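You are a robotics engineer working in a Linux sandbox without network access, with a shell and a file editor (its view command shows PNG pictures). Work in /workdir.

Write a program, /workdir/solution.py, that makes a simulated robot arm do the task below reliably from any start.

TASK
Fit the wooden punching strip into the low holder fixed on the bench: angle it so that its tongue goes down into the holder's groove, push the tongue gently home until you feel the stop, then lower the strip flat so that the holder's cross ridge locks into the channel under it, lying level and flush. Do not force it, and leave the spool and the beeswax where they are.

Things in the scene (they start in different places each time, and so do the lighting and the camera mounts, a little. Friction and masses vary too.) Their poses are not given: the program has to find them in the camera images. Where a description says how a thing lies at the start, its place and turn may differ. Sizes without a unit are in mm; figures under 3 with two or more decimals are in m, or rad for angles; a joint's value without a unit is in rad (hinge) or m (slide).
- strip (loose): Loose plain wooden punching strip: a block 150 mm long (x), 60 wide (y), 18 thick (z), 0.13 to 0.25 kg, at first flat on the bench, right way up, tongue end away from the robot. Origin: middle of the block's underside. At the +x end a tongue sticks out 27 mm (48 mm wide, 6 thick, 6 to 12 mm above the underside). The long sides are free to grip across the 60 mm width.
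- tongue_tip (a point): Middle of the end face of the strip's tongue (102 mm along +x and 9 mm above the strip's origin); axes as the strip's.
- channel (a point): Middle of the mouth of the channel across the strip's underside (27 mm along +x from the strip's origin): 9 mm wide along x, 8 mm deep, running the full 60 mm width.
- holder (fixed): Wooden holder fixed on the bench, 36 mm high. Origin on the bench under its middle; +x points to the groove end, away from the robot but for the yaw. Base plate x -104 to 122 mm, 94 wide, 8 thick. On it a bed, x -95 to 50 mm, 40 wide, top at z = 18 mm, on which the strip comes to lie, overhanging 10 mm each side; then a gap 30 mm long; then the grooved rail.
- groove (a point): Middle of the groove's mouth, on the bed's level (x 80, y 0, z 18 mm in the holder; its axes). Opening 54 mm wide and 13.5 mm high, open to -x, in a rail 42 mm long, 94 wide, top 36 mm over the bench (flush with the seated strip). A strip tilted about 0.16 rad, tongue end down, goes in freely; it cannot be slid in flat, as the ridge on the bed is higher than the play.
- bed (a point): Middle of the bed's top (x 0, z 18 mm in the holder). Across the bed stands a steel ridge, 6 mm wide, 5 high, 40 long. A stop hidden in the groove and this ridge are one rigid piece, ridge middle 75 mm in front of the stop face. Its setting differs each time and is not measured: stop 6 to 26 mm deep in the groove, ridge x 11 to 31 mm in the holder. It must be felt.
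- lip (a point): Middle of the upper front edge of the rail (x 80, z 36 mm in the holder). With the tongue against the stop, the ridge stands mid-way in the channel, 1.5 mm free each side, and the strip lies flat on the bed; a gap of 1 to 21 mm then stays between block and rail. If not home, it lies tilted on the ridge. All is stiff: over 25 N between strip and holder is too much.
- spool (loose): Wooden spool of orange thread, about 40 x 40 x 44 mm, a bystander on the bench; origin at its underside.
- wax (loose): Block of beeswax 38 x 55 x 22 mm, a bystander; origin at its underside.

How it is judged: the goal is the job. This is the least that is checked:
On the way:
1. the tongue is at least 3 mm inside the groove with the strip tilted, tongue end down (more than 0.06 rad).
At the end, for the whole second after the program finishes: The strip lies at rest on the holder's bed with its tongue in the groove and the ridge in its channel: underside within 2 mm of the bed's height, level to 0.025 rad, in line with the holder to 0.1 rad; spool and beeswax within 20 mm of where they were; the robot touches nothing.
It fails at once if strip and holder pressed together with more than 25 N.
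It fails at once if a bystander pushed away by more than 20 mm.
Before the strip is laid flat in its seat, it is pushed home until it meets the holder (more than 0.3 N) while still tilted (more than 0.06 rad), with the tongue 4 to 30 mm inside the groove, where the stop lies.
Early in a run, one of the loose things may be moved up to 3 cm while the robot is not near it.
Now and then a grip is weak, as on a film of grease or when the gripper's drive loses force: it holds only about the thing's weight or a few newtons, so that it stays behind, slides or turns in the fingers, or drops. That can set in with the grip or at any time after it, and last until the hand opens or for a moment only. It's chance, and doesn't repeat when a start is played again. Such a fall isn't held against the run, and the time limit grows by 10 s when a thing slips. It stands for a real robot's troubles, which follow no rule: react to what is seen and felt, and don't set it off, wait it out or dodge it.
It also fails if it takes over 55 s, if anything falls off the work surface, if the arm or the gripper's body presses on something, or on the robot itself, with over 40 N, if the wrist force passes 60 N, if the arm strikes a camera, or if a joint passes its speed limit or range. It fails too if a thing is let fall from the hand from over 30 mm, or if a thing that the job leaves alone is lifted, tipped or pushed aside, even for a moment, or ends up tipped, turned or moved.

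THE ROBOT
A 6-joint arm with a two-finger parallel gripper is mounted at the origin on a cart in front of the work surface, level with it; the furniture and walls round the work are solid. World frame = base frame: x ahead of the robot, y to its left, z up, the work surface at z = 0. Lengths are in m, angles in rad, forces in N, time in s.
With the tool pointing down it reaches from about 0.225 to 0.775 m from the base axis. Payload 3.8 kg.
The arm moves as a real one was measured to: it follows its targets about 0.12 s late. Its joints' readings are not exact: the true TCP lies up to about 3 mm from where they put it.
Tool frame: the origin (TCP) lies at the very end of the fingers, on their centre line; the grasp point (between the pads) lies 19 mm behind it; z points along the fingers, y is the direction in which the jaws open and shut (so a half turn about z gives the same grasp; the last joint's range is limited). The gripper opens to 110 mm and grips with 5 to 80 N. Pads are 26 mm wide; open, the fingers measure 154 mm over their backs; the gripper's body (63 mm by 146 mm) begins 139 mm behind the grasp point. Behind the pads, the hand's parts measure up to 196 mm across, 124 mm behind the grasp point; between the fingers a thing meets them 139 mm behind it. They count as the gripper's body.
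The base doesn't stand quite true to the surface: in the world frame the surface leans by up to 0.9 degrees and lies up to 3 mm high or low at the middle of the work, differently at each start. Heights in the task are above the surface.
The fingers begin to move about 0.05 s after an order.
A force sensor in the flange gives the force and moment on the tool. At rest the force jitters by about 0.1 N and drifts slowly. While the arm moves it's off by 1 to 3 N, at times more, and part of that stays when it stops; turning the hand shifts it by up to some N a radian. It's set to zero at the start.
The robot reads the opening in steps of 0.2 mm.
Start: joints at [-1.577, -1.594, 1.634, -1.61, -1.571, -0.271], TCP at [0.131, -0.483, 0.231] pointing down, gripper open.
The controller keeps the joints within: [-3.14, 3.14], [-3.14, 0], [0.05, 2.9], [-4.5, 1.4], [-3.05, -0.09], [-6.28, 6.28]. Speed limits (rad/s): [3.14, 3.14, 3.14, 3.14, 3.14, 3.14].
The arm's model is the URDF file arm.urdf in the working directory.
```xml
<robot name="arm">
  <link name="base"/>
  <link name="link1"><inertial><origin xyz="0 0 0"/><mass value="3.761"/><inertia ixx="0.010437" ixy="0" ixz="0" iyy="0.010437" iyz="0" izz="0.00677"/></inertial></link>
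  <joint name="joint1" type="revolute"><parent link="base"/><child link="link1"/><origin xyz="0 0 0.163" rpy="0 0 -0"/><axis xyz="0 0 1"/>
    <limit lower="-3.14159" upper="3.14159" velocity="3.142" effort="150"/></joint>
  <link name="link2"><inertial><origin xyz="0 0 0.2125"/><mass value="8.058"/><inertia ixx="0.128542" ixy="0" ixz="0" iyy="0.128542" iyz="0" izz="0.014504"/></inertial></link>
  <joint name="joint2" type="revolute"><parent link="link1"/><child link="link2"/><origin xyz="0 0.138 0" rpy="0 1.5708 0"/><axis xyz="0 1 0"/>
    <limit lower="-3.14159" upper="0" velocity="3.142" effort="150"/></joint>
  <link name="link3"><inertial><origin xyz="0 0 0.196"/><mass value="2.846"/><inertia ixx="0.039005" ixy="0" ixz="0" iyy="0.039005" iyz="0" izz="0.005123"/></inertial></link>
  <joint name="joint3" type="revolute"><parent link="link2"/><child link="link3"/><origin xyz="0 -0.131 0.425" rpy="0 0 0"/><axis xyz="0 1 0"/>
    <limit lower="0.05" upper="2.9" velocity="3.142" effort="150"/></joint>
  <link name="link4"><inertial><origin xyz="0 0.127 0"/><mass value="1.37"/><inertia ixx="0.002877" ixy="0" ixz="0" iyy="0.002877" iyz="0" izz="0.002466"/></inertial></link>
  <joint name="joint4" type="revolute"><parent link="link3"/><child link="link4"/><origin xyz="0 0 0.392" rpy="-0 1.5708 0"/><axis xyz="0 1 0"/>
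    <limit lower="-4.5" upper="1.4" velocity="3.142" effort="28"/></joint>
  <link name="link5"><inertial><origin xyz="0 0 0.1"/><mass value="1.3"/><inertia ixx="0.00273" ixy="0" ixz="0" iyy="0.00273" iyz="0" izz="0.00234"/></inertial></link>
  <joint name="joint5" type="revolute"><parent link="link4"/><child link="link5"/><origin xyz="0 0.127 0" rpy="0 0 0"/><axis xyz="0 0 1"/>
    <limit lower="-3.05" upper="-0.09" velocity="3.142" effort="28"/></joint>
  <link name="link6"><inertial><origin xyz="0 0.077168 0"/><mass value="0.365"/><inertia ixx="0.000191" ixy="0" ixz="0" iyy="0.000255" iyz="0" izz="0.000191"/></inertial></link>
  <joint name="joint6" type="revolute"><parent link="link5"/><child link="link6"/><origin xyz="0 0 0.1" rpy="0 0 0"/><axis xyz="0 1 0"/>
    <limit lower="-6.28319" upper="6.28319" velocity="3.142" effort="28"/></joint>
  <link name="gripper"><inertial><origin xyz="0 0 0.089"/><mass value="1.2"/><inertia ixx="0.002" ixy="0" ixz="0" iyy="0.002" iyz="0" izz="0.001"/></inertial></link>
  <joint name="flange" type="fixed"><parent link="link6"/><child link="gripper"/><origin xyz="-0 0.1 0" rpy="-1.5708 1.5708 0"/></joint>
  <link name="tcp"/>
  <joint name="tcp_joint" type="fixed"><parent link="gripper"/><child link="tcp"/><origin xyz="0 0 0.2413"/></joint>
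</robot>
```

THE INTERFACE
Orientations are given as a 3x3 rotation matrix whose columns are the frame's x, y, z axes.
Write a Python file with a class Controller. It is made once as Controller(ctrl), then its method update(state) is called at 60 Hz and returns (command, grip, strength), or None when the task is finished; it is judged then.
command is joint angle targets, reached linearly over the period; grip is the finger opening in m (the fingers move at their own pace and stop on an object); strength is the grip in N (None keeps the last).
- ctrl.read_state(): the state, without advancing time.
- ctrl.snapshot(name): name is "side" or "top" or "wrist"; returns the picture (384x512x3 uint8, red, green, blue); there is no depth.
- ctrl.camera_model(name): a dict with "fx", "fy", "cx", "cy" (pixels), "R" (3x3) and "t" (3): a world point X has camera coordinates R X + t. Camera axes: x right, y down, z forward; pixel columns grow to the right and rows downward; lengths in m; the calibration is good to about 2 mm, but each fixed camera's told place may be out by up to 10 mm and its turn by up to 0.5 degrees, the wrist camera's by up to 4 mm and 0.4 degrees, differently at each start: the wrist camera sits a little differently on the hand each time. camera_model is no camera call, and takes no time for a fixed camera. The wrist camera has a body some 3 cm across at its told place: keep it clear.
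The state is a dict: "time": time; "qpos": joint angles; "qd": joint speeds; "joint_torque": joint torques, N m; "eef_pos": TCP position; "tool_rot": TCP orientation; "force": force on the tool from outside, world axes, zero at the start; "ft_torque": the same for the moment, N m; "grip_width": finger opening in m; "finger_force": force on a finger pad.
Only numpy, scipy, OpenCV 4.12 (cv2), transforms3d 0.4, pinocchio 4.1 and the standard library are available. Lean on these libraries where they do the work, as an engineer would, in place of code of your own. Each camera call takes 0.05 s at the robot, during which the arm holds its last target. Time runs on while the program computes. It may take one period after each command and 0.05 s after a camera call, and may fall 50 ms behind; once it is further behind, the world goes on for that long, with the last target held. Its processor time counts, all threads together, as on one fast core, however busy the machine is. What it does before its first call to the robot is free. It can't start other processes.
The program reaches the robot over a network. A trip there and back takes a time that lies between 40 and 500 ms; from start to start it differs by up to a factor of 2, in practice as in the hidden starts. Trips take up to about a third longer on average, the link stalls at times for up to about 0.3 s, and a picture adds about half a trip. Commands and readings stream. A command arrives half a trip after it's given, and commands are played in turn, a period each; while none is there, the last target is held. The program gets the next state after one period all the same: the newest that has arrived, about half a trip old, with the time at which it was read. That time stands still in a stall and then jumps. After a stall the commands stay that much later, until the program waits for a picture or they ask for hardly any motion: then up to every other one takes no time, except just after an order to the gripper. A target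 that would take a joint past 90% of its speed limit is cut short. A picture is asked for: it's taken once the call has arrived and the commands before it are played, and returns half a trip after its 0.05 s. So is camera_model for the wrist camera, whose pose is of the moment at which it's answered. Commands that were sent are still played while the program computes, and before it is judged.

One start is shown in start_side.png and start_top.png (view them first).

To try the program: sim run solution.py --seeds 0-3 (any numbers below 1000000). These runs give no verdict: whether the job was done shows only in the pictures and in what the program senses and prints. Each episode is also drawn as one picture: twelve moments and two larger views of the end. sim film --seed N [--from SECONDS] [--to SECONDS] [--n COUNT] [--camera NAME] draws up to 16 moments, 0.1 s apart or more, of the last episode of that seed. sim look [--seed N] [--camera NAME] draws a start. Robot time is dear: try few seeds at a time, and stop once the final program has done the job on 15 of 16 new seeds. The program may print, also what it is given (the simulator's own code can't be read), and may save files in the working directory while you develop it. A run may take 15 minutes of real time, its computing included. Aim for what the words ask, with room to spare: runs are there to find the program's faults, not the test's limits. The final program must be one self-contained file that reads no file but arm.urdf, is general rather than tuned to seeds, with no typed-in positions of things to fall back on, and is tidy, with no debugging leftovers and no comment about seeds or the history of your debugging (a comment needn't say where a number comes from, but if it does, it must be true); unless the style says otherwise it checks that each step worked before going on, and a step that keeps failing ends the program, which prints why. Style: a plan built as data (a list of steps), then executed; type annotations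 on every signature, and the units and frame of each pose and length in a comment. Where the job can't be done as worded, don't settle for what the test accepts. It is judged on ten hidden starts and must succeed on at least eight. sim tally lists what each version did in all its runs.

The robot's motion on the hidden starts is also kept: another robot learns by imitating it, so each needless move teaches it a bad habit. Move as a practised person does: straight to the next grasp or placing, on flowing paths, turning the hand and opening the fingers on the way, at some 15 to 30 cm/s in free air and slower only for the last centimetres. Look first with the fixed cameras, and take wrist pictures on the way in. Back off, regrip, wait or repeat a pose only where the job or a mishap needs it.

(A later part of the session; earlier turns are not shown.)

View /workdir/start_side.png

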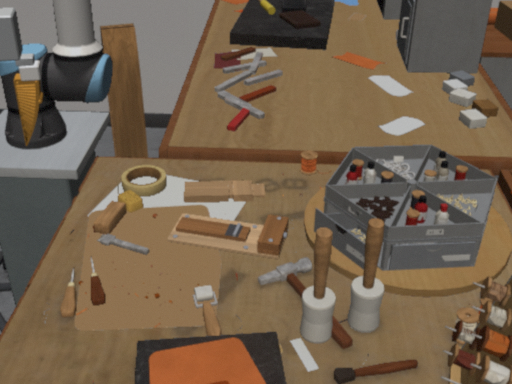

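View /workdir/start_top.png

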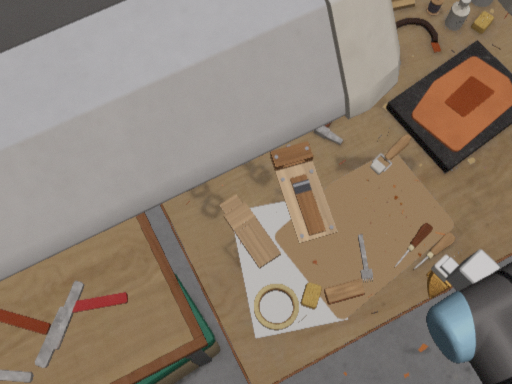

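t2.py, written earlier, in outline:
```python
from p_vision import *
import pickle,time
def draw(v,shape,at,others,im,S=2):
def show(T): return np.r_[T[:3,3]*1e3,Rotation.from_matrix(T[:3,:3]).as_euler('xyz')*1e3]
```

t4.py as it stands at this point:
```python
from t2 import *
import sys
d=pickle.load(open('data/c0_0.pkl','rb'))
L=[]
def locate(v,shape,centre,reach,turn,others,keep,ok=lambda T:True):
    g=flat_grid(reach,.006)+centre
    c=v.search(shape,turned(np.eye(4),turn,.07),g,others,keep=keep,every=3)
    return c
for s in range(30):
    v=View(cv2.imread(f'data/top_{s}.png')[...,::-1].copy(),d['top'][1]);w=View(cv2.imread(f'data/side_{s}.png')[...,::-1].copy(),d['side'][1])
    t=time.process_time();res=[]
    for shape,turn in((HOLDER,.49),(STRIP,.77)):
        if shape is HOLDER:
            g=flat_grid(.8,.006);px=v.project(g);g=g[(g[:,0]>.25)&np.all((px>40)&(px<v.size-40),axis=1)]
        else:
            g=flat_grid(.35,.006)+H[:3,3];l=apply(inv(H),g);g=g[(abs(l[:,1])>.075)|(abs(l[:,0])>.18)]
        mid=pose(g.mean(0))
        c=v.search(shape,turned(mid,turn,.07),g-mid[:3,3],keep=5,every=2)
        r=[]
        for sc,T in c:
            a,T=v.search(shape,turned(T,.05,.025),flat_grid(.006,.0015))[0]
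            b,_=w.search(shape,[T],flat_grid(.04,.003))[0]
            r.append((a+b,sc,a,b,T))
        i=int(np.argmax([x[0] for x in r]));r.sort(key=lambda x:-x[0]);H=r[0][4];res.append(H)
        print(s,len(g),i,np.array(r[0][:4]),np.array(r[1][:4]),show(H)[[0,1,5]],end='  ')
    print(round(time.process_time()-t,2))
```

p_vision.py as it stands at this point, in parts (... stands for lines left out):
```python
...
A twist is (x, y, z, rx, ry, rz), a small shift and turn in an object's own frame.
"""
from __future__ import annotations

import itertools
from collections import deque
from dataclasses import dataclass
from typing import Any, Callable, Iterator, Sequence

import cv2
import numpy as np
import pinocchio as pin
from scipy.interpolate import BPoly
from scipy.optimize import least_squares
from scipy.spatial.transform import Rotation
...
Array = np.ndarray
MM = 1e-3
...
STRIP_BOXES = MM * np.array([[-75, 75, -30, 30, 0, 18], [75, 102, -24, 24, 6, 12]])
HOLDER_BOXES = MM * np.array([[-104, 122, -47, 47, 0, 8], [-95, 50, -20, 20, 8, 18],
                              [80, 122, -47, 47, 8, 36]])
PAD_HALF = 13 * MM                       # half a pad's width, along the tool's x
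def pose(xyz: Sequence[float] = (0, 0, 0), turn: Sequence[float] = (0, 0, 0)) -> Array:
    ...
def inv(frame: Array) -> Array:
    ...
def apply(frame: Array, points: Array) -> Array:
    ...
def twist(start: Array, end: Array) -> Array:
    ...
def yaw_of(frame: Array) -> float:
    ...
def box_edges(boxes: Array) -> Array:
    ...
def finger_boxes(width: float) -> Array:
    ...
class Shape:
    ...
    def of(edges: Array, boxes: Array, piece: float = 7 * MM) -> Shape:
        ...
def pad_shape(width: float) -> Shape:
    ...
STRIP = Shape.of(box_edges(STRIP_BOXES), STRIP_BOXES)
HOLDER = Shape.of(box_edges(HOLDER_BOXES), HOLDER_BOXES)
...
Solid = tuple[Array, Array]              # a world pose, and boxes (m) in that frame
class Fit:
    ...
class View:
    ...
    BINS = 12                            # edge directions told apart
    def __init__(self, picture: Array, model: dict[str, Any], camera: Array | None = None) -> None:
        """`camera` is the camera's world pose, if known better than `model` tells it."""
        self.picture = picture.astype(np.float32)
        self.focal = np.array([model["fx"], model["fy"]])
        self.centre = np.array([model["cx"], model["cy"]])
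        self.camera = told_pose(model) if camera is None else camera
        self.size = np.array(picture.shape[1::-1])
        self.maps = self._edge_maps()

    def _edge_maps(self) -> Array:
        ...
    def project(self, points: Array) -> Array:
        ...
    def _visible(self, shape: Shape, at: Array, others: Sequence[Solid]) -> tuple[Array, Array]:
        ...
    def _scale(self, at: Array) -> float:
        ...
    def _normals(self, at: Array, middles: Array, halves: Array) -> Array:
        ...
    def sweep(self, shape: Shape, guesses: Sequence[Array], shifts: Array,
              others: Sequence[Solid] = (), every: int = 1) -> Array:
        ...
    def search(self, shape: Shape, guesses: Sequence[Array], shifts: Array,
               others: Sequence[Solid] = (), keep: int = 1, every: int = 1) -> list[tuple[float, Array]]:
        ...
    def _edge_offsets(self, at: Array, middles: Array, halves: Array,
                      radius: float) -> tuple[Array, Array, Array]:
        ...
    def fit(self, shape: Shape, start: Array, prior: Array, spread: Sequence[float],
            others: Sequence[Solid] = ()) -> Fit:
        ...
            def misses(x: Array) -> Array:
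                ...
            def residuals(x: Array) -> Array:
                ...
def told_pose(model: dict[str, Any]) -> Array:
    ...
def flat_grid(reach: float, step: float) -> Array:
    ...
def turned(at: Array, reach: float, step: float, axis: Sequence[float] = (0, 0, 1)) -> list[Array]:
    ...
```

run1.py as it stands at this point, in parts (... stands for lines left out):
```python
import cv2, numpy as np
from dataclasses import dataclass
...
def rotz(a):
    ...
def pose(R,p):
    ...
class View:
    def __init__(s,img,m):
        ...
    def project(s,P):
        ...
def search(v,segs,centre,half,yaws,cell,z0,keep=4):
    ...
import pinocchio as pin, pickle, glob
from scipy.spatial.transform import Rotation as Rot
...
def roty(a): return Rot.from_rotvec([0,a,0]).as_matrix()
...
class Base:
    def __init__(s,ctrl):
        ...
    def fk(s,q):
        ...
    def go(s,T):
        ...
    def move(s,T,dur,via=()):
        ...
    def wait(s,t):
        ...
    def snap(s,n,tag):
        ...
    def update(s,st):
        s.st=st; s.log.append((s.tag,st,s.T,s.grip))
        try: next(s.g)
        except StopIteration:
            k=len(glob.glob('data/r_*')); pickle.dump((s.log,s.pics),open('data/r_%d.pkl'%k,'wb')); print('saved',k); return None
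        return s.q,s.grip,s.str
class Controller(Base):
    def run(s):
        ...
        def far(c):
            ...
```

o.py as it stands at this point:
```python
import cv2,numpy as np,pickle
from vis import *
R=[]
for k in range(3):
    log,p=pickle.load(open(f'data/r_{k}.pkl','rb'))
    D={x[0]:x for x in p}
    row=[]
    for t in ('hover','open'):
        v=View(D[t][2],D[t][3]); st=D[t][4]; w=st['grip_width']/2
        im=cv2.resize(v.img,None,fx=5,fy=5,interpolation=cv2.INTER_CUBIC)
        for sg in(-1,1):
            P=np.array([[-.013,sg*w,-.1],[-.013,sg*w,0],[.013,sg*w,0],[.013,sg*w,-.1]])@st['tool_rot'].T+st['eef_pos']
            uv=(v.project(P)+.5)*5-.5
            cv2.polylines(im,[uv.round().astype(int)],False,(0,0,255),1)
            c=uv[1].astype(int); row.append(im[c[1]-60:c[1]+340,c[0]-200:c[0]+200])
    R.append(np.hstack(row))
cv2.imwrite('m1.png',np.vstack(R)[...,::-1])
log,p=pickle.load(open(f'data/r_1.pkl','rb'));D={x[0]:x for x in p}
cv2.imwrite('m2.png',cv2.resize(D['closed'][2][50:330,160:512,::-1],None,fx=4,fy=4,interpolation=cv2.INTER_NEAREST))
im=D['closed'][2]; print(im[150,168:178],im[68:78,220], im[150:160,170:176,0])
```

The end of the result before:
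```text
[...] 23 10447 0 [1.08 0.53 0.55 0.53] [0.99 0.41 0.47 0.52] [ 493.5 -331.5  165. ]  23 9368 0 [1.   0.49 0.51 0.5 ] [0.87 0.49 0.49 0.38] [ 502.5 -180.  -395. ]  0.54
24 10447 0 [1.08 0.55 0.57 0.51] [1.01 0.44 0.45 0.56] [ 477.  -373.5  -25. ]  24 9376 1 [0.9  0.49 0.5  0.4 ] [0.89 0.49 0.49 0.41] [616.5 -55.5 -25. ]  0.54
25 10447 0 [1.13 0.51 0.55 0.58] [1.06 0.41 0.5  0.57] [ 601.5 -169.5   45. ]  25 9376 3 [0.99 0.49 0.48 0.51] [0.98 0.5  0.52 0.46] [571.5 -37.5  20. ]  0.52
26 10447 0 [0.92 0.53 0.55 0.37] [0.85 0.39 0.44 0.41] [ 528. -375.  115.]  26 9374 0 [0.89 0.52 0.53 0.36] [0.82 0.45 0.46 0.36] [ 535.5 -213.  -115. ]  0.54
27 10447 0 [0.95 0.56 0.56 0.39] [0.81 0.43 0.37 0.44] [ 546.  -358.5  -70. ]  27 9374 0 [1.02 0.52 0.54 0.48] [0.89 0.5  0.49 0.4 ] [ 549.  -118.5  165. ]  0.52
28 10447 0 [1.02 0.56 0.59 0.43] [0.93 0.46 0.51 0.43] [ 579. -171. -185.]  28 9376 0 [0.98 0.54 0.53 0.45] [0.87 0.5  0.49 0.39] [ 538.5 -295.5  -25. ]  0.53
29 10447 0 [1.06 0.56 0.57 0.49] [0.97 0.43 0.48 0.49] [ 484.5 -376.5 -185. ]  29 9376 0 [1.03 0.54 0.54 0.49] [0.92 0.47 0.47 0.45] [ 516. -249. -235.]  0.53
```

```bash
cd /workdir; cat > p_survey.py <<'E'


# Outlines seen from above, as (x0, x1, y0, y1, z) in m, each in its object's frame.
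STRIP_OUTLINE = MM * np.array([
    [-75, 0, 30, 30, 18], [0, 75, 30, 30, 18], [-75, 0, -30, -30, 18], [0, 75, -30, -30, 18],
    [-75, -75, -30, 30, 18], [75, 75, -30, 30, 18], [102, 102, -24, 24, 12],
    [77, 102, 24, 24, 12], [77, 102, -24, -24, 12]])
HOLDER_OUTLINE = MM * np.array([
    [-104, 80, 47, 47, 8], [-104, 80, -47, -47, 8], [-104, -104, -47, 47, 8], [80, 80, -47, 47, 8],
    [-95, 50, 20, 20, 18], [-95, 50, -20, -20, 18], [-95, -95, -20, 20, 18], [50, 50, -20, 20, 18],
    [122, 122, -47, 47, 36], [80, 122, 47, 47, 36], [80, 122, -47, -47, 36]])
# The part of each object's top that is free of strong edges, as (x0, x1, y0, y1, z) in m.
STRIP_PLAIN = MM * np.array([-67, 67, -22, 22, 18])
HOLDER_PLAIN = MM * np.array([-87, 0, -12, 12, 18])


def outline_search(view: View, outline: Array, plain: Array, centre: Array, reach: float,
                   yaws: Array, keep: int = 1) -> list[tuple[float, Array]]:
    """Find an object lying flat within `reach` (m) of the world point `centre` (m).

    The picture is redrawn as seen from straight above at each heading in `yaws` (rad, world),
    so that the outline runs along rows and columns. Returns (score, world pose), best first.
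    """
    cell, level = 2.5 * MM, plain[4]
    half, span = round((reach + 0.14) / cell), round(reach / cell)
    count = 2 * span + 1
    logged = np.log(view.picture + 12)
    lens = np.array([[view.focal[0], 0, view.centre[0]], [0, view.focal[1], view.centre[1]], [0, 0, 1]])
    blur, slope = np.full(7, 1 / 7, np.float32), np.array([-1, 0, 1], np.float32)
    found = []
    for yaw in yaws:
        plane = pose((*centre[:2], level), (0, 0, yaw))
        corner_in_camera = inv(view.camera) @ plane @ pose((-half * cell, -half * cell, 0))
        warp = lens @ (corner_in_camera[:3, [0, 1, 3]] * [cell, cell, 1])
        above = cv2.warpPerspective(logged, warp, (2 * half + 1,) * 2, borderMode=cv2.BORDER_REPLICATE,
                                    flags=cv2.INTER_LINEAR | cv2.WARP_INVERSE_MAP)
        slopes = [np.sqrt(cv2.transform(cv2.sepFilter2D(above, -1, *kernels) ** 2, np.ones((1, 3))))
                  for kernels in ((blur, slope), (slope, blur))]
        along_x, along_y = (s / (s + 0.15) for s in slopes)
        sums = [cv2.integral(edges, sdepth=cv2.CV_32F)
                for edges in (along_x - along_y / 2, along_y - along_x / 2, along_x + along_y)]
        eye = apply(inv(plane), view.camera[:3, 3])

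        def mean_over(table: Array, patch: Array) -> Array:
            parallax = np.repeat(eye[:2] / eye[2], 2) * (patch[4] - level)
            i0, i1, j0, j1 = np.rint((patch[:4] - parallax) / cell).astype(int) + half - span + [0, 1, 0, 1]
            a, b, c, d = (table[j:j + count, i:i + count] for j in (j0, j1) for i in (i0, i1))
            return (a - b - c + d) / float((i1 - i0) * (j1 - j0))

        weights = np.sqrt(outline[:, 1] - outline[:, 0] + outline[:, 3] - outline[:, 2])
        score = -0.25 * mean_over(sums[2], plain)
        for line, weight in zip(outline, weights / weights.sum()):
            edge = mean_over(sums[int(line[0] == line[1])], line)
            score += float(weight) * np.sqrt(np.maximum(edge, 0) + 0.02)
        for _ in range(keep):
            _, best, _, (i, j) = cv2.minMaxLoc(score)
            found.append((best, plane @ pose(((i - span) * cell, (j - span) * cell, -level))))
            cv2.circle(score, (i, j), 8, 0, -1)
    distinct: list[tuple[float, Array]] = []
    for best, at in sorted(found, key=lambda pair: -pair[0]):
        if all(np.linalg.norm(at[:3, 3] - other[:3, 3]) > 0.02 for _, other in distinct):
            distinct.append((best, at))
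    return distinct[:keep]
E
cat p_vision.py p_survey.py > vv.py; cat > t4.py <<'E'
from vv import *
from t2 import show
import pickle,time
d=pickle.load(open('data/c0_0.pkl','rb'))
for s in range(30):
    v=View(cv2.imread(f'data/top_{s}.png')[...,::-1].copy(),d['top'][1]);w=View(cv2.imread(f'data/side_{s}.png')[...,::-1].copy(),d['side'][1])
    t=time.process_time()
    ray=v.camera[:3,2]; c=v.camera[:3,3]-ray*v.camera[2,3]/ray[2]
    hs=outline_search(v,HOLDER_OUTLINE,HOLDER_PLAIN,c,.3,np.arange(-.48,.5,.06),2);H=hs[0][1]
    ss=outline_search(v,STRIP_OUTLINE,STRIP_PLAIN,H[:3,3],.3,np.arange(-.78,.8,.06),8)
    ss=[x for x in ss if np.any(np.abs(apply(inv(H),x[1][:3,3])[:2])>[.17,.07])][:3]
    b=[outline_search(w,STRIP_OUTLINE,STRIP_PLAIN,x[1][:3,3],.05,yaw_of(x[1])+np.array([-.05,0,.05]))[0][0] for x in ss]
    print(s,np.array([x[0] for x in hs]),show(H)[[0,1,5]],np.array([x[0] for x in ss]),np.array(b),show(ss[0][1])[[0,1,5]],round(time.process_time()-t,2))
print(c)
E
python3 t4.py
```

```text
0 [0.66 0.51] [ 468.44 -195.71   60.  ] [0.68 0.55 0.54] [0.69 0.51 0.5 ] [ 498.59 -350.48  240.  ] 0.88
1 [0.71 0.53] [ 530.44 -333.69  300.  ] [0.66 0.52 0.5 ] [0.63 0.53 0.53] [ 537.94 -191.19    0.  ] 0.82
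2 [0.66 0.51] [ 505.73 -346.71  120.  ] [0.67 0.5  0.5 ] [0.65 0.65 0.43] [ 550.04 -208.8    60.  ] 0.82
3 [0.71 0.53] [ 489.08 -400.99    0.  ] [0.67 0.57 0.51] [0.65 0.45 0.7 ] [ 577.97 -164.94 -120.  ] 0.81
4 [0.69 0.52] [ 535.46 -217.34 -180.  ] [0.63 0.52 0.51] [0.57 0.34 0.33] [ 505.01 -366.35  240.  ] 0.66
5 [0.65 0.52] [ 475.75 -390.38 -120.  ] [0.64 0.53 0.49] [0.69 0.45 0.69] [ 507.83 -220.15 -540.  ] 0.87
6 [0.66 0.49] [ 595.8 -188.3 -120. ] [0.69 0.52 0.51] [0.68 0.58 0.53] [ 520.05 -428.27   60.  ] 0.89
7 [0.71 0.55] [ 530.96 -162.35  180.  ] [0.65 0.55 0.53] [0.5  0.44 0.39] [ 467.04 -369.64  180.  ] 0.82
8 [0.64 0.54] [ 514.42 -211.1   180.  ] [0.61 0.55 0.52] [0.67 0.49 0.48] [ 508.57 -364.   -120.  ] 0.76
9 [0.68 0.55] [ 541.58 -310.99    0.  ] [0.6  0.52 0.52] [0.61 0.5  0.48] [ 511.21 -163.57  120.  ] 0.83
10 [0.62 0.49] [ 517.78 -146.15 -120.  ] [0.62 0.51 0.51] [0.49 0.27 0.45] [ 550.73 -312.95  540.  ] 0.73
11 [0.65 0.53] [ 517.11 -316.58  -60.  ] [0.69 0.53 0.48] [0.61 0.6  0.38] [ 557.11 -196.58    0.  ] 0.74
12 [0.69 0.53] [ 559.62 -168.37 -180.  ] [0.61 0.53 0.52] [0.67 0.39 0.39] [ 477.09 -290.73  300.  ] 0.66
13 [0.67 0.55] [ 535.53 -374.92 -120.  ] [0.64 0.5  0.49] [0.42 0.4  0.49] [ 613.4  -201.18 -660.  ] 0.8
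14 [0.69 0.52] [ 576.01 -169.85  -60.  ] [0.62 0.52 0.51] [0.63 0.42 0.39] [ 550.05 -375.42  600.  ] 0.83
15 [0.65 0.48] [ 596.68 -182.14  120.  ] [0.62 0.51 0.51] [0.6  0.38 0.38] [ 530.29 -333.97  180.  ] 0.83
16 [0.65 0.53] [ 480.11 -395.94 -120.  ] [0.65 0.53 0.52] [0.64 0.44 0.46] [ 593.1  -268.82  420.  ] 0.85
17 [0.67 0.51] [ 576.58 -173.49    0.  ] [0.67 0.5  0.49] [0.58 0.42 0.53] [ 526.5 -423.1  420. ] 0.81
18 [0.68 0.55] [ 517.1  -306.37 -240.  ] [0.57 0.51 0.5 ] [0.67 0.47 0.45] [ 522.1  -146.37    0.  ] 0.86
19 [0.69 0.53] [ 488.86 -358.66 -240.  ] [0.59 0.52 0.47] [0.65 0.44 0.45] [ 561.36 -136.16    0.  ] 0.87
20 [0.66 0.53] [ 507.13 -192.71 -120.  ] [0.61 0.52 0.49] [0.43 0.36 0.36] [ 516.06 -350.28  120.  ] 0.82
21 [0.68 0.52] [ 542.5  -171.03 -240.  ] [0.57 0.52 0.52] [0.46 0.36 0.36] [ 441.31 -362.8  -120.  ] 0.91
22 [0.7  0.52] [ 483.71 -372.18  -60.  ] [0.64 0.52 0.51] [0.64 0.44 0.63] [ 483.57 -249.45  -60.  ] 0.78
23 [0.67 0.53] [ 495.65 -331.4   180.  ] [0.59 0.5  0.5 ] [0.61 0.51 0.34] [ 505.82 -179.88 -420.  ] 0.83
24 [0.66 0.55] [ 478.72 -371.88  -60.  ] [0.63 0.5  0.48] [0.64 0.61 0.38] [ 610.09 -158.68 -300.  ] 0.93
25 [0.63 0.46] [ 599.8 -172.8   60. ] [0.65 0.53 0.53] [0.65 0.48 0.48] [ 551.18 -315.14  -60.  ] 0.88
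26 [0.67 0.51] [ 529.17 -374.1   120.  ] [0.65 0.51 0.51] [0.5  0.58 0.45] [ 536.22 -211.27 -120.  ] 0.88
27 [0.7  0.54] [ 544.65 -358.31  -60.  ] [0.63 0.51 0.51] [0.68 0.38 0.49] [ 546.86 -119.05  180.  ] 0.83
28 [0.7  0.52] [ 579.29 -171.95 -180.  ] [0.64 0.55 0.52] [0.6  0.49 0.38] [ 541.79 -299.45    0.  ] 0.88
29 [0.72 0.52] [ 485.8  -378.55 -180.  ] [0.64 0.51 0.5 ] [0.65 0.42 0.65] [ 514.86 -249.25 -240.  ] 0.79
[ 0.59 -0.29  0.  ]
```

```bash
cd /workdir; python3 - <<'E'
s=open('p_vision.py').read()
s=s.replace("        self.maps = self._edge_maps()\n\n    def _edge_maps(self)","\n    @cached_property\n    def maps(self)").replace("from typing import","from functools import cached_property\nfrom typing import")
open('p_vision.py','w').write(s)
E
cat > p_motion.py <<'E'


# ---------------------------------------------------------------- the arm

PERIOD = 1 / 60                          # s
Motion = Iterator[None]                  # yields once per control period


class Failed(Exception):
    """A step did not do what it should."""


class Arm:
    """Turns tool poses into joint targets and keeps the latest readings."""

    def __init__(self, ctrl: Any) -> None:
        self.model = pin.buildModelFromUrdf("arm.urdf")
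        self.data = self.model.createData()
        self.tcp = self.model.getFrameId("tcp")
        self.state: dict[str, Any] = ctrl.read_state()
        self.joints = np.array(self.state["qpos"], float)    # commanded, rad
        self.joint_step = np.zeros(6)                        # last change of `joints`, rad
        self.target = self._forward(self.joints)             # commanded tool pose, world
        self.opening = float(self.state["grip_width"])       # commanded, m
        self.strength = FIRM_GRIP                            # commanded, N
        self.forces: deque[Array] = deque([self.state["force"]], maxlen=12)   # N, world axes

    def _forward(self, joints: Array) -> Array:
        """Tool pose (world) at the given joint angles (rad)."""
        pin.framesForwardKinematics(self.model, self.data, joints)
        return self.data.oMf[self.tcp].homogeneous.copy()

    def read(self, state: dict[str, Any]) -> None:
        """Take in a state; one repeated during a stall of the link adds no force sample."""
        if state["time"] > self.state["time"]:
            self.forces.append(state["force"])
        self.state = state

    @property
    def tool(self) -> Array:
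        """Measured tool pose (world)."""
        out = pose(self.state["eef_pos"])
        out[:3, :3] = self.state["tool_rot"]
        return out

    def force(self, samples: int = 3) -> Array:
        """Mean of the latest force readings (N, world axes)."""
        return np.mean(list(self.forces)[-samples:], axis=0)

    def aim(self, target: Array) -> None:
        """Command a tool pose (world) close to the last one."""
        joints = self.joints
        for _ in range(3):
            error = pin.log6(pin.SE3(inv(self._forward(joints)) @ target)).vector
            jacobian = pin.computeFrameJacobian(self.model, self.data, joints, self.tcp)
            joints = joints + np.linalg.solve(jacobian.T @ jacobian + 1e-6 * np.eye(6), jacobian.T @ error)
        if np.abs(joints - self.joints).max() > 2.5 * PERIOD:
            raise Failed("the pose is out of the arm's reach")
        self.joint_step, self.joints, self.target = joints - self.joints, joints, target

    def move(self, goal: Array, speed: float, via: Sequence[Array] = (),
             turning: tuple[float, float] = (0.0, 1.0), end_speed: float = 0.0) -> Motion:
        """Glide from rest to the world pose `goal` on a curve shaped by the world points `via` (m).

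        `speed` is the mean and `end_speed` the final speed (m/s). The hand turns between the two
        shares of the way given in `turning`.
        """
        start = self.target
        curve = BPoly(np.array([start[:3, 3], *via, goal[:3, 3]])[:, None], [0, 1])
        knots = np.linspace(0, 1, 200)
        lengths = np.r_[0, np.cumsum(np.linalg.norm(np.diff(curve(knots), axis=0), axis=1) + 1e-9)]
        turn, length = twist(start, goal)[3:], lengths[-1]
        duration = max(length / speed, 2.6 * np.sqrt(length),
                       1.1 * np.sqrt(np.linalg.norm(turn)) / (turning[1] - turning[0]), PERIOD)
        ticks = int(np.ceil(duration / PERIOD))
        travel = BPoly.from_derivatives([0, ticks * PERIOD], [[0, 0, 0], [length, end_speed]])
        for way in travel(np.arange(1, ticks + 1) * PERIOD):
            share = np.clip((way / length - turning[0]) / (turning[1] - turning[0]), 0, 1)
            if turning != (0.0, 1.0):
                share = share * share * (3 - 2 * share)
            target = start @ pose(turn=turn * share)
            target[:3, 3] = curve(np.interp(way, lengths, knots))
            self.aim(target)
            yield

    def brake(self) -> Motion:
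        """Bring an interrupted move smoothly to rest."""
        ticks = int(np.abs(self.joint_step).max() / PERIOD * 20)
        for share in np.linspace(1, 0, ticks + 2)[1:]:
            self.joints = self.joints + share * self.joint_step
            yield
        self.joint_step, self.target = np.zeros(6), self._forward(self.joints)

    def until(self, done: Callable[[], bool], limit: float) -> Motion:
        """Hold the target until `done()`, for at most `limit` (s)."""
        self.joint_step = np.zeros(6)
        for _ in range(round(limit / PERIOD)):
            if done():
                return
            yield

    def arrived(self, within: float) -> bool:
        """Whether the tool is reported `within` (m) of its target."""
        return bool(np.linalg.norm(self.state["eef_pos"] - self.target[:3, 3]) < within)
E
cat > p_probe.py <<'E'
import pickle,glob
FIRM_GRIP=30.
FL=pose(turn=(0,np.pi,0))
def inserted(depth,tilt,dz=0.): return pose((.08,0,.0267+dz),(0,tilt,0))@pose((depth-.102,0,-.009))
class Controller:
    def __init__(s,ctrl):
        s.c=ctrl;s.arm=Arm(ctrl);s.g=s.run();s.log=[];s.pics=[];s.tag='';s.H=None;s.G=None
    def update(s,st):
        a=s.arm;a.read(st);s.log.append((s.tag,st,a.target,s.H,s.G))
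        try: next(s.g)
        except StopIteration:
            k=len(glob.glob('data/r_*')); pickle.dump((s.log,s.pics),open('data/r_%d.pkl'%k,'wb')); print('saved',k); return None
        return a.joints,a.opening,a.strength
    def look(s):
        a=s.arm
        yield from a.until(lambda:a.arrived(.001),1)
        im=s.c.snapshot('wrist');yield
        s.pics.append((s.tag,im,s.wm,a.state,a.target,s.M))
        s.v=View(im,s.wm,a.target@s.M);s.F=[(a.target,finger_boxes(a.state['grip_width']))]
    def run(s):
        a=s.arm;s.wm=s.c.camera_model('wrist');s.M=inv(a.tool)@told_pose(s.wm)
        v=View(s.c.snapshot('top'),s.c.camera_model('top'))
        ray=v.camera[:3,2]; c=v.camera[:3,3]-ray*v.camera[2,3]/ray[2]
        H=outline_search(v,HOLDER_OUTLINE,HOLDER_PLAIN,c,.3,np.arange(-.48,.5,.06))[0][1]
        ss=outline_search(v,STRIP_OUTLINE,STRIP_PLAIN,H[:3,3],.3,np.arange(-.78,.8,.06),8)
        S=[x for x in ss if np.any(np.abs(apply(inv(H),x[1][:3,3])[:2])>[.17,.07])][0][1]
        s.tag='sight';yield from a.move(S@pose((0,0,.1))@FL,.24);yield from s.look()
        v=s.v;T=a.target;sh=pad_shape(a.state['grip_width'])
        f=v.fit(sh,v.search(sh,[T],flat_grid(.007,.0007))[0][1],T,[.002]*3+[.003]*3);s.M=inv(f.pose)@T@s.M;v.camera=T@s.M
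        f=v.fit(STRIP,v.search(STRIP,turned(S,.15,.025),flat_grid(.055,.002),s.F)[0][1],S,[.05,.05,.004,.008,.008,.1],s.F);S=f.pose;print(f.support)
        f=v.fit(HOLDER,v.search(HOLDER,turned(H,.075,.025),flat_grid(.035,.002),s.F)[0][1],H,[.02,.02,.004,.008,.008,.05],s.F);H=f.pose;print(f.support,f.pieces)
        a.opening=.076;s.tag='grasp';T=S@pose((.003,0,.004))@FL
        yield from a.move(T,.12,[T[:3,3]+[0,0,.05]]);yield from a.until(lambda:a.arrived(.002),1)
        a.opening=.04;yield from a.until(lambda:a.state['finger_force']>25,1)
        G=inv(T)@S;s.tag='carry';T=H@pose((.066,0,.047),(0,.16,0))@pose((-.102,0,-.009))@inv(G)
        yield from a.move(T,.16,[a.target[:3,3]+[0,0,.09],T[:3,3]+[0,0,.02]],(.1,1.));yield from s.look();v=s.v
        S=T@G;f=v.fit(STRIP,v.search(STRIP,[S],flat_grid(.005,.001),s.F)[0][1],S,[.003,.001,.001,.005,.008,.005],s.F);print(f.support,twist(S,f.pose)*1e3);S=f.pose;G=inv(T)@S
        O=s.F+[(S,STRIP_BOXES)];f=v.fit(HOLDER,v.search(HOLDER,turned(H,.04,.02),flat_grid(.01,.001),O)[0][1],H,[.004,.004,.003,.006,.006,.02],O);print(f.support,twist(H,f.pose)*1e3);H=f.pose
        s.H,s.G=H,G;at=lambda d,t,dz=0.:H@inserted(d,t,dz)@inv(G)
        s.tag='enter';yield from a.move(at(-.001,.16),.035,[at(-.013,.16)[:3,3]],end_speed=.005)
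        s.tag='push';d=-.001;f0=a.force(8)
        while d<.029:
            d+=.004*PERIOD;a.aim(at(d,.16));yield
            if (H[:3,:3].T@(a.force()-f0))[0]<-3:break
        s.tag='hold';yield from a.until(lambda:False,.6);yield from s.look()
        s.tag='back'
        for i in range(45): d-=.004*PERIOD;a.aim(at(d,.16));yield
        yield from a.until(lambda:False,.4);f0=a.force(10);dz=0
        for sg in(1,-1):
            s.tag='z%d'%sg;n=0
            while abs(dz)<.007:
                dz+=sg*.003*PERIOD;a.aim(at(d,.16,dz));yield;n+=1
                if sg*(a.force()-f0)[2]<-2.5:break
            yield from a.until(lambda:False,.3)
        s.tag='end';yield from a.move(at(d,.16),.01);yield from a.until(lambda:False,.3)
E
cat p_vision.py p_survey.py p_motion.py p_probe.py > run1.py; sim run run1.py --seeds 4-6
cat > pl.py <<'E'
from t2 import *
import sys
def plot(k,tags,W=1500,Hh=330):
    log,p=pickle.load(open(f'data/r_{k}.pkl','rb'));L=[l for l in log if l[0] in tags and l[3] is not None]
    f0=L[0][1]['force'];im=np.full((Hh,W,3),255,np.uint8);n=len(L);rows=[]
    for tag,st,T,H,G in L:
        tip=(inv(H)@tool(st)@G@pose((.102,0,.009)));c=(inv(H)@T@G@pose((.102,0,.009)));th=-np.arcsin(tip[2,0])
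        rows.append(np.r_[H[:3,:3].T@(st['force']-f0),tip[0,3]*1e3-80,tip[2,3]*1e3+(tip[0,3]*1e3-80)*np.tan(th)-27,c[0,3]*1e3-80,th*100,st['time']])
    r=np.array(rows)
    for y in range(-14,16,2): cv2.line(im,(0,Hh//2-y*11),(W,Hh//2-y*11),(150,)*3 if y==0 else (225,)*3,1)
    for j,col,sc in((0,(0,0,255),1),(1,(0,180,0),1),(2,(255,0,0),1),(3,(0,0,0),.5),(4,(200,0,200),1),(5,(150,150,150),.5),(6,(0,170,220),.5)):
        cv2.polylines(im,[np.c_[np.arange(n)*W/n,Hh/2-r[:,j]*11*sc].astype(int)],False,col,1)
    for i in range(n):
        if i==0 or L[i][0]!=L[i-1][0]: cv2.putText(im,'%s %.1f'%(L[i][0],r[i,7]),(i*W//n,12+12*(i%2)),0,.45,(0,0,0));cv2.line(im,(i*W//n,0),(i*W//n,Hh),(200,200,200))
    cv2.putText(im,str(k),(5,Hh-5),0,.6,(0,0,0))
    return im,r,L
if __name__=='__main__':
    cv2.imwrite('m1.png',np.vstack([plot(k,sys.argv[1].split(','))[0] for k in sys.argv[2:]]))
E
python3 pl.py enter,push,hold,back,z1,z-1,end 3 4 5
```

View /workdir/m1.png

```text
seed 4: ran (20.48 s, 0.47 s of it while the program computed)
  peaks (forces smoothed over 0.04 s; joint_speed as a share of its limit): {'wrist_N': 9.09, 'joint_speed': 0.42}
  printed:
    1.0
    0.9858490566037735 212
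    0.9710144927536232 [-0.05821602 -0.21055586  1.23021792  0.2374055   1.87633363 -0.18032089]
    0.9818181818181818 [ 2.25410566 -0.0115943   0.35568074  1.43108275 -0.03968907 -4.6535987 ]
    saved 5
seed 5: ran (23.02 s, 0.55 s of it while the program computed)
  peaks (forces smoothed over 0.04 s; joint_speed as a share of its limit): {'wrist_N': 8.73, 'joint_speed': 0.36}
  printed:
    0.9873417721518988
    0.995575221238938 226
    0.9 [-0.38652983 -0.10257946  0.10070602  1.41292021  5.95178704  0.19179456]
    0.9821428571428571 [-2.93283179  0.65660625  1.35081937  0.16805097 -5.93866536  0.88597775]
    saved 4
seed 6: ran (18.2 s, 0.62 s of it while the program computed)
  peaks (forces smoothed over 0.04 s; joint_speed as a share of its limit): {'wrist_N': 8.17, 'joint_speed': 0.28}
  printed:
    0.9659090909090909
    0.8833333333333333 60
    0.971830985915493 [-0.77021801 -0.07265056  0.52888762 -0.65611522  4.83725443  0.6545136 ]
    1.0 [ 7.41404137 -4.74171195  4.40149345 -0.49087733 -3.76416955  4.87636729]
    saved 3
seed 4 drawn, picture: /workdir/pics/film_7_4.png
seed 5 drawn, picture: /workdir/pics/film_7_5.png
seed 6 drawn, picture: /workdir/pics/film_7_6.png
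3 run
```

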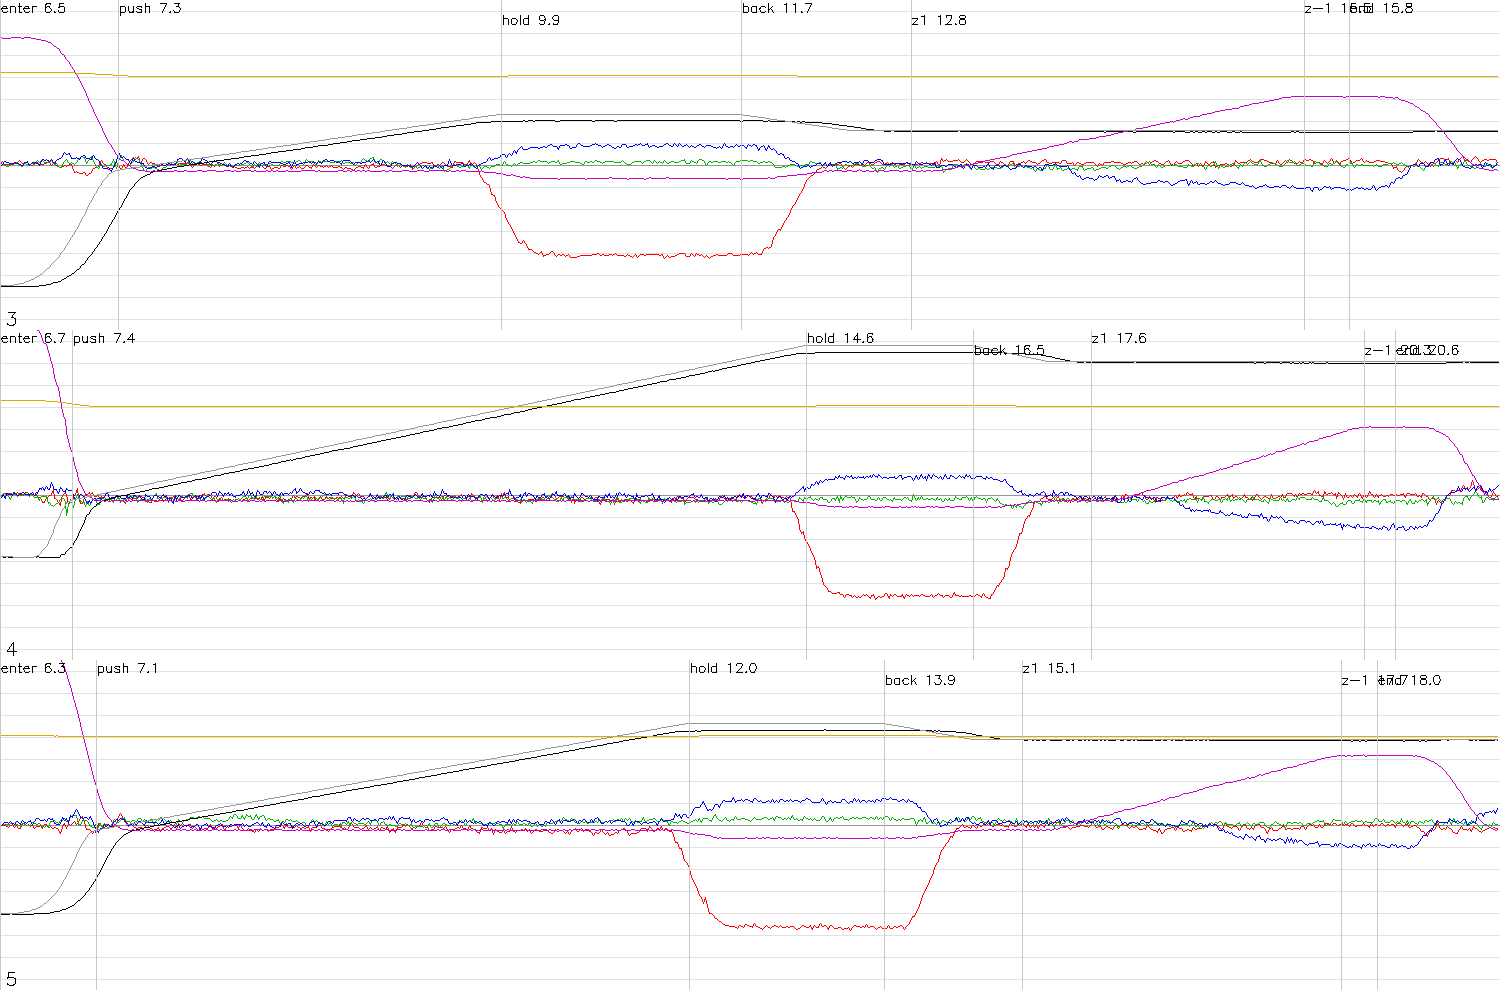

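```bash
cd /workdir; cat > t5.py <<'E'
from pl import *
ims=[]
for k in (3,4,5):
    _,r,L=plot(k,['z1']);f=r[:,2]-r[:20,2].mean();fs=np.convolve(f,np.ones(5)/5,'same');i=np.argmax(fs<-.5);print(k,'lip at',r[i,4],'(nominal 1.46)')
    log,p=pickle.load(open(f'data/r_{k}.pkl','rb'));H,G=L[0][3],L[0][4]
    for tag,im,wm,st,T,M in p[1:]:
        T=tool(st) if tag=='hold' else T
        v=View(im,wm,T@M);F=[(T,finger_boxes(st['grip_width']))];S=T@G
        f=v.fit(STRIP,S,S,[.003,.003,.003,.01,.02,.01],F+[(H,HOLDER_BOXES[2:])]);O=F+[(S,STRIP_BOXES)]
        h=v.fit(HOLDER,H,H,[.003,.003,.003,.006,.006,.01],O)
        print('  ',tag,twist(S,f.pose)*1e3,twist(H,h.pose)*1e3,(T[:3,3]-st['eef_pos'])*1e3,show(FL@G))
        if tag=='carry':
            m,hh=v._visible(STRIP,S,F);n,o,w=v._edge_offsets(S,m,hh,1.5)
            for key in sorted({tuple(np.where(abs(b)>0,99,a*1e3).round()) for a,b in zip(m,hh)}):
                sel=[tuple(np.where(abs(b)>0,99,a*1e3).round())==key for a,b in zip(m,hh)];print('      ',np.array(key),n[sel][0],o[sel])
            I=cv2.resize(im,None,fx=4,fy=4,interpolation=cv2.INTER_NEAREST);draw(v,STRIP,S,F,I,4);draw(v,HOLDER,H,O,I,4);ims.append(I[:1350,550:1250])
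cv2.imwrite('m1.png',np.hstack(ims)[...,::-1])
E
python3 t5.py
```

View /workdir/m1.png

```text
3 lip at 2.0736794107477543 (nominal 1.46)
   carry [ 0.02 -0.   -0.09 -0.94  1.97  0.43] [ 0.04 -0.02  0.02 -0.19 -1.36 -0.08] [ 0.1  -0.07  0.15] [-3.77 -0.07 -3.47 -0.65  4.84  0.65]
       [-75.  99.  18.] [-0. -1.] [ 0.15  0.14 -0.37  0.01  0.03 -0.05  0.    0.   -0.02]
       [75. 99.  0.] [-0. -1.] [-0.29 -0.38]
       [75. 99. 12.] [-0. -1.] [0.46 0.47 0.49 0.5  0.51 0.53 0.56]
       [75. 99. 18.] [-0. -1.] [-0.45 -0.48 -0.46 -0.44 -0.41 -0.36 -0.33 -0.31 -0.28]
       [ 99. -30.  18.] [1.   0.01] [-0.31  0.28  0.16  0.03 -0.11  0.28  0.2  -0.1  -0.11 -0.25 -0.3  -0.33 -0.39]
       [ 99. -24.  12.] [1. 0.] [ 0.79  0.03 -0.38 -0.47]
       [99. 24. 12.] [ 1.   -0.06] [0.2  0.12 0.01 0.19]
       [99. 30. 18.] [ 1.   -0.06] [-0.09  0.06 -0.03 -0.13  0.1  -0.17  0.19  0.09 -0.11 -0.29  0.3   0.11  0.11  0.41  0.36  0.03]
       [102.  99.  12.] [-0. -1.] [0.44 0.44 0.28 0.25 0.34 0.36 0.33]
   hold [-0.24 -0.06 -0.42 -0.83  2.89  0.34] [-0.02 -0.52  0.19 -2.93  2.05 -0.79] [0. 0. 0.] [-3.77 -0.07 -3.47 -0.65  4.84  0.65]
4 lip at 1.3132771241664258 (nominal 1.46)
   carry [-0.11  0.15 -0.51  3.3   7.74  1.32] [ 0.16  0.01 -0.1   0.56 -4.34 -0.55] [ 0.08 -0.09  0.18] [-3.39 -0.1  -3.9   1.41  5.95  0.2 ]
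       [-75.  99.  18.] [ 0. -1.] [ 0.32  0.15  0.14 -0.13 -0.18 -0.17 -0.06  0.14 -0.17]
       [75. 99.  0.] [ 0. -1.] [-0.51 -0.53]
       [75. 99. 12.] [ 0. -1.] [ 0.06  0.03  0.03 -0.02 -0.04 -0.06 -0.07]
       [75. 99. 18.] [ 0. -1.] [0.52 0.47 0.45 0.45 0.43 0.4  0.38 0.39 0.49]
       [ 99. -30.  18.] [1.   0.01] [-0.15 -0.25  0.33 -0.48 -0.07  0.21 -0.26  1.36  1.09  1.11  1.08  0.74]
       [ 99. -24.  12.] [1. 0.] [ 0.17  0.53 -0.63  0.61]
       [99. 24. 12.] [ 1.   -0.05] [-0.7  -0.13 -0.24  0.23]
       [99. 30. 18.] [ 1.   -0.06] [-0.1  -0.06 -0.05  0.19  0.17  0.15  0.28 -0.17  0.71 -0.23 -0.03 -0.37  0.02 -0.15 -0.4  -0.61]
       [102.  99.  12.] [ 0. -1.] [-0.45 -0.43 -0.61 -1.05 -1.18 -0.38 -0.43]
   hold [  0.14  -0.04   0.33   4.97 -17.06   1.53] [ 0.47 -0.47  0.46 -0.73 -3.41 -0.35] [0. 0. 0.] [-3.39 -0.1  -3.9   1.41  5.95  0.2 ]
5 lip at 3.6907827105004216 (nominal 1.46)
   carry [ 0.03 -0.04  0.19 -0.36 -0.84 -0.14] [ 0.01  0.   -0.02  1.02 -0.2   0.07] [ 0.06 -0.04  0.09] [-3.06 -0.21 -2.77  0.24  1.88 -0.18]
       [-75.  99.  18.] [-0. -1.] [-0.24 -0.19 -0.72 -0.15 -0.15  0.63 -0.14 -0.15 -0.06]
       [75. 99.  0.] [-0. -1.] [-0.57 -0.87]
       [75. 99. 12.] [-0. -1.] [-0.02 -0.09 -0.41 -0.4  -0.39 -0.39 -0.38]
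       [75. 99. 18.] [-0. -1.] [0.89 0.48 0.4  0.11 0.11 0.12 0.15 0.19 0.48]
       [ 99. -30.  18.] [1.   0.01] [-0.14 -0.18 -0.11 -0.2  -0.31 -0.96  0.88  0.66  0.63  0.47  0.42]
       [ 99. -24.  12.] [1. 0.] [-1.03 -0.21 -0.03  0.13]
       [99. 24. 12.] [ 1.   -0.05] [-0.38  0.02  0.21 -0.06]
       [99. 30. 18.] [ 1.   -0.06] [-0.15  0.17  0.03  0.2   0.05  0.03  0.22 -0.08 -1.23  0.08  0.09 -0.12 -0.47 -0.03  0.05 -0.52]
       [102.  99.  12.] [-0. -1.] [ 0.19  0.07 -0.04  0.01  0.02  0.06  0.06]
   hold [-0.03  0.12  0.03  5.28 -6.65 -2.2 ] [ 0.31 -0.83  0.13 -0.39 -2.61  0.38] [0. 0. 0.] [-3.06 -0.21 -2.77  0.24  1.88 -0.18]
```

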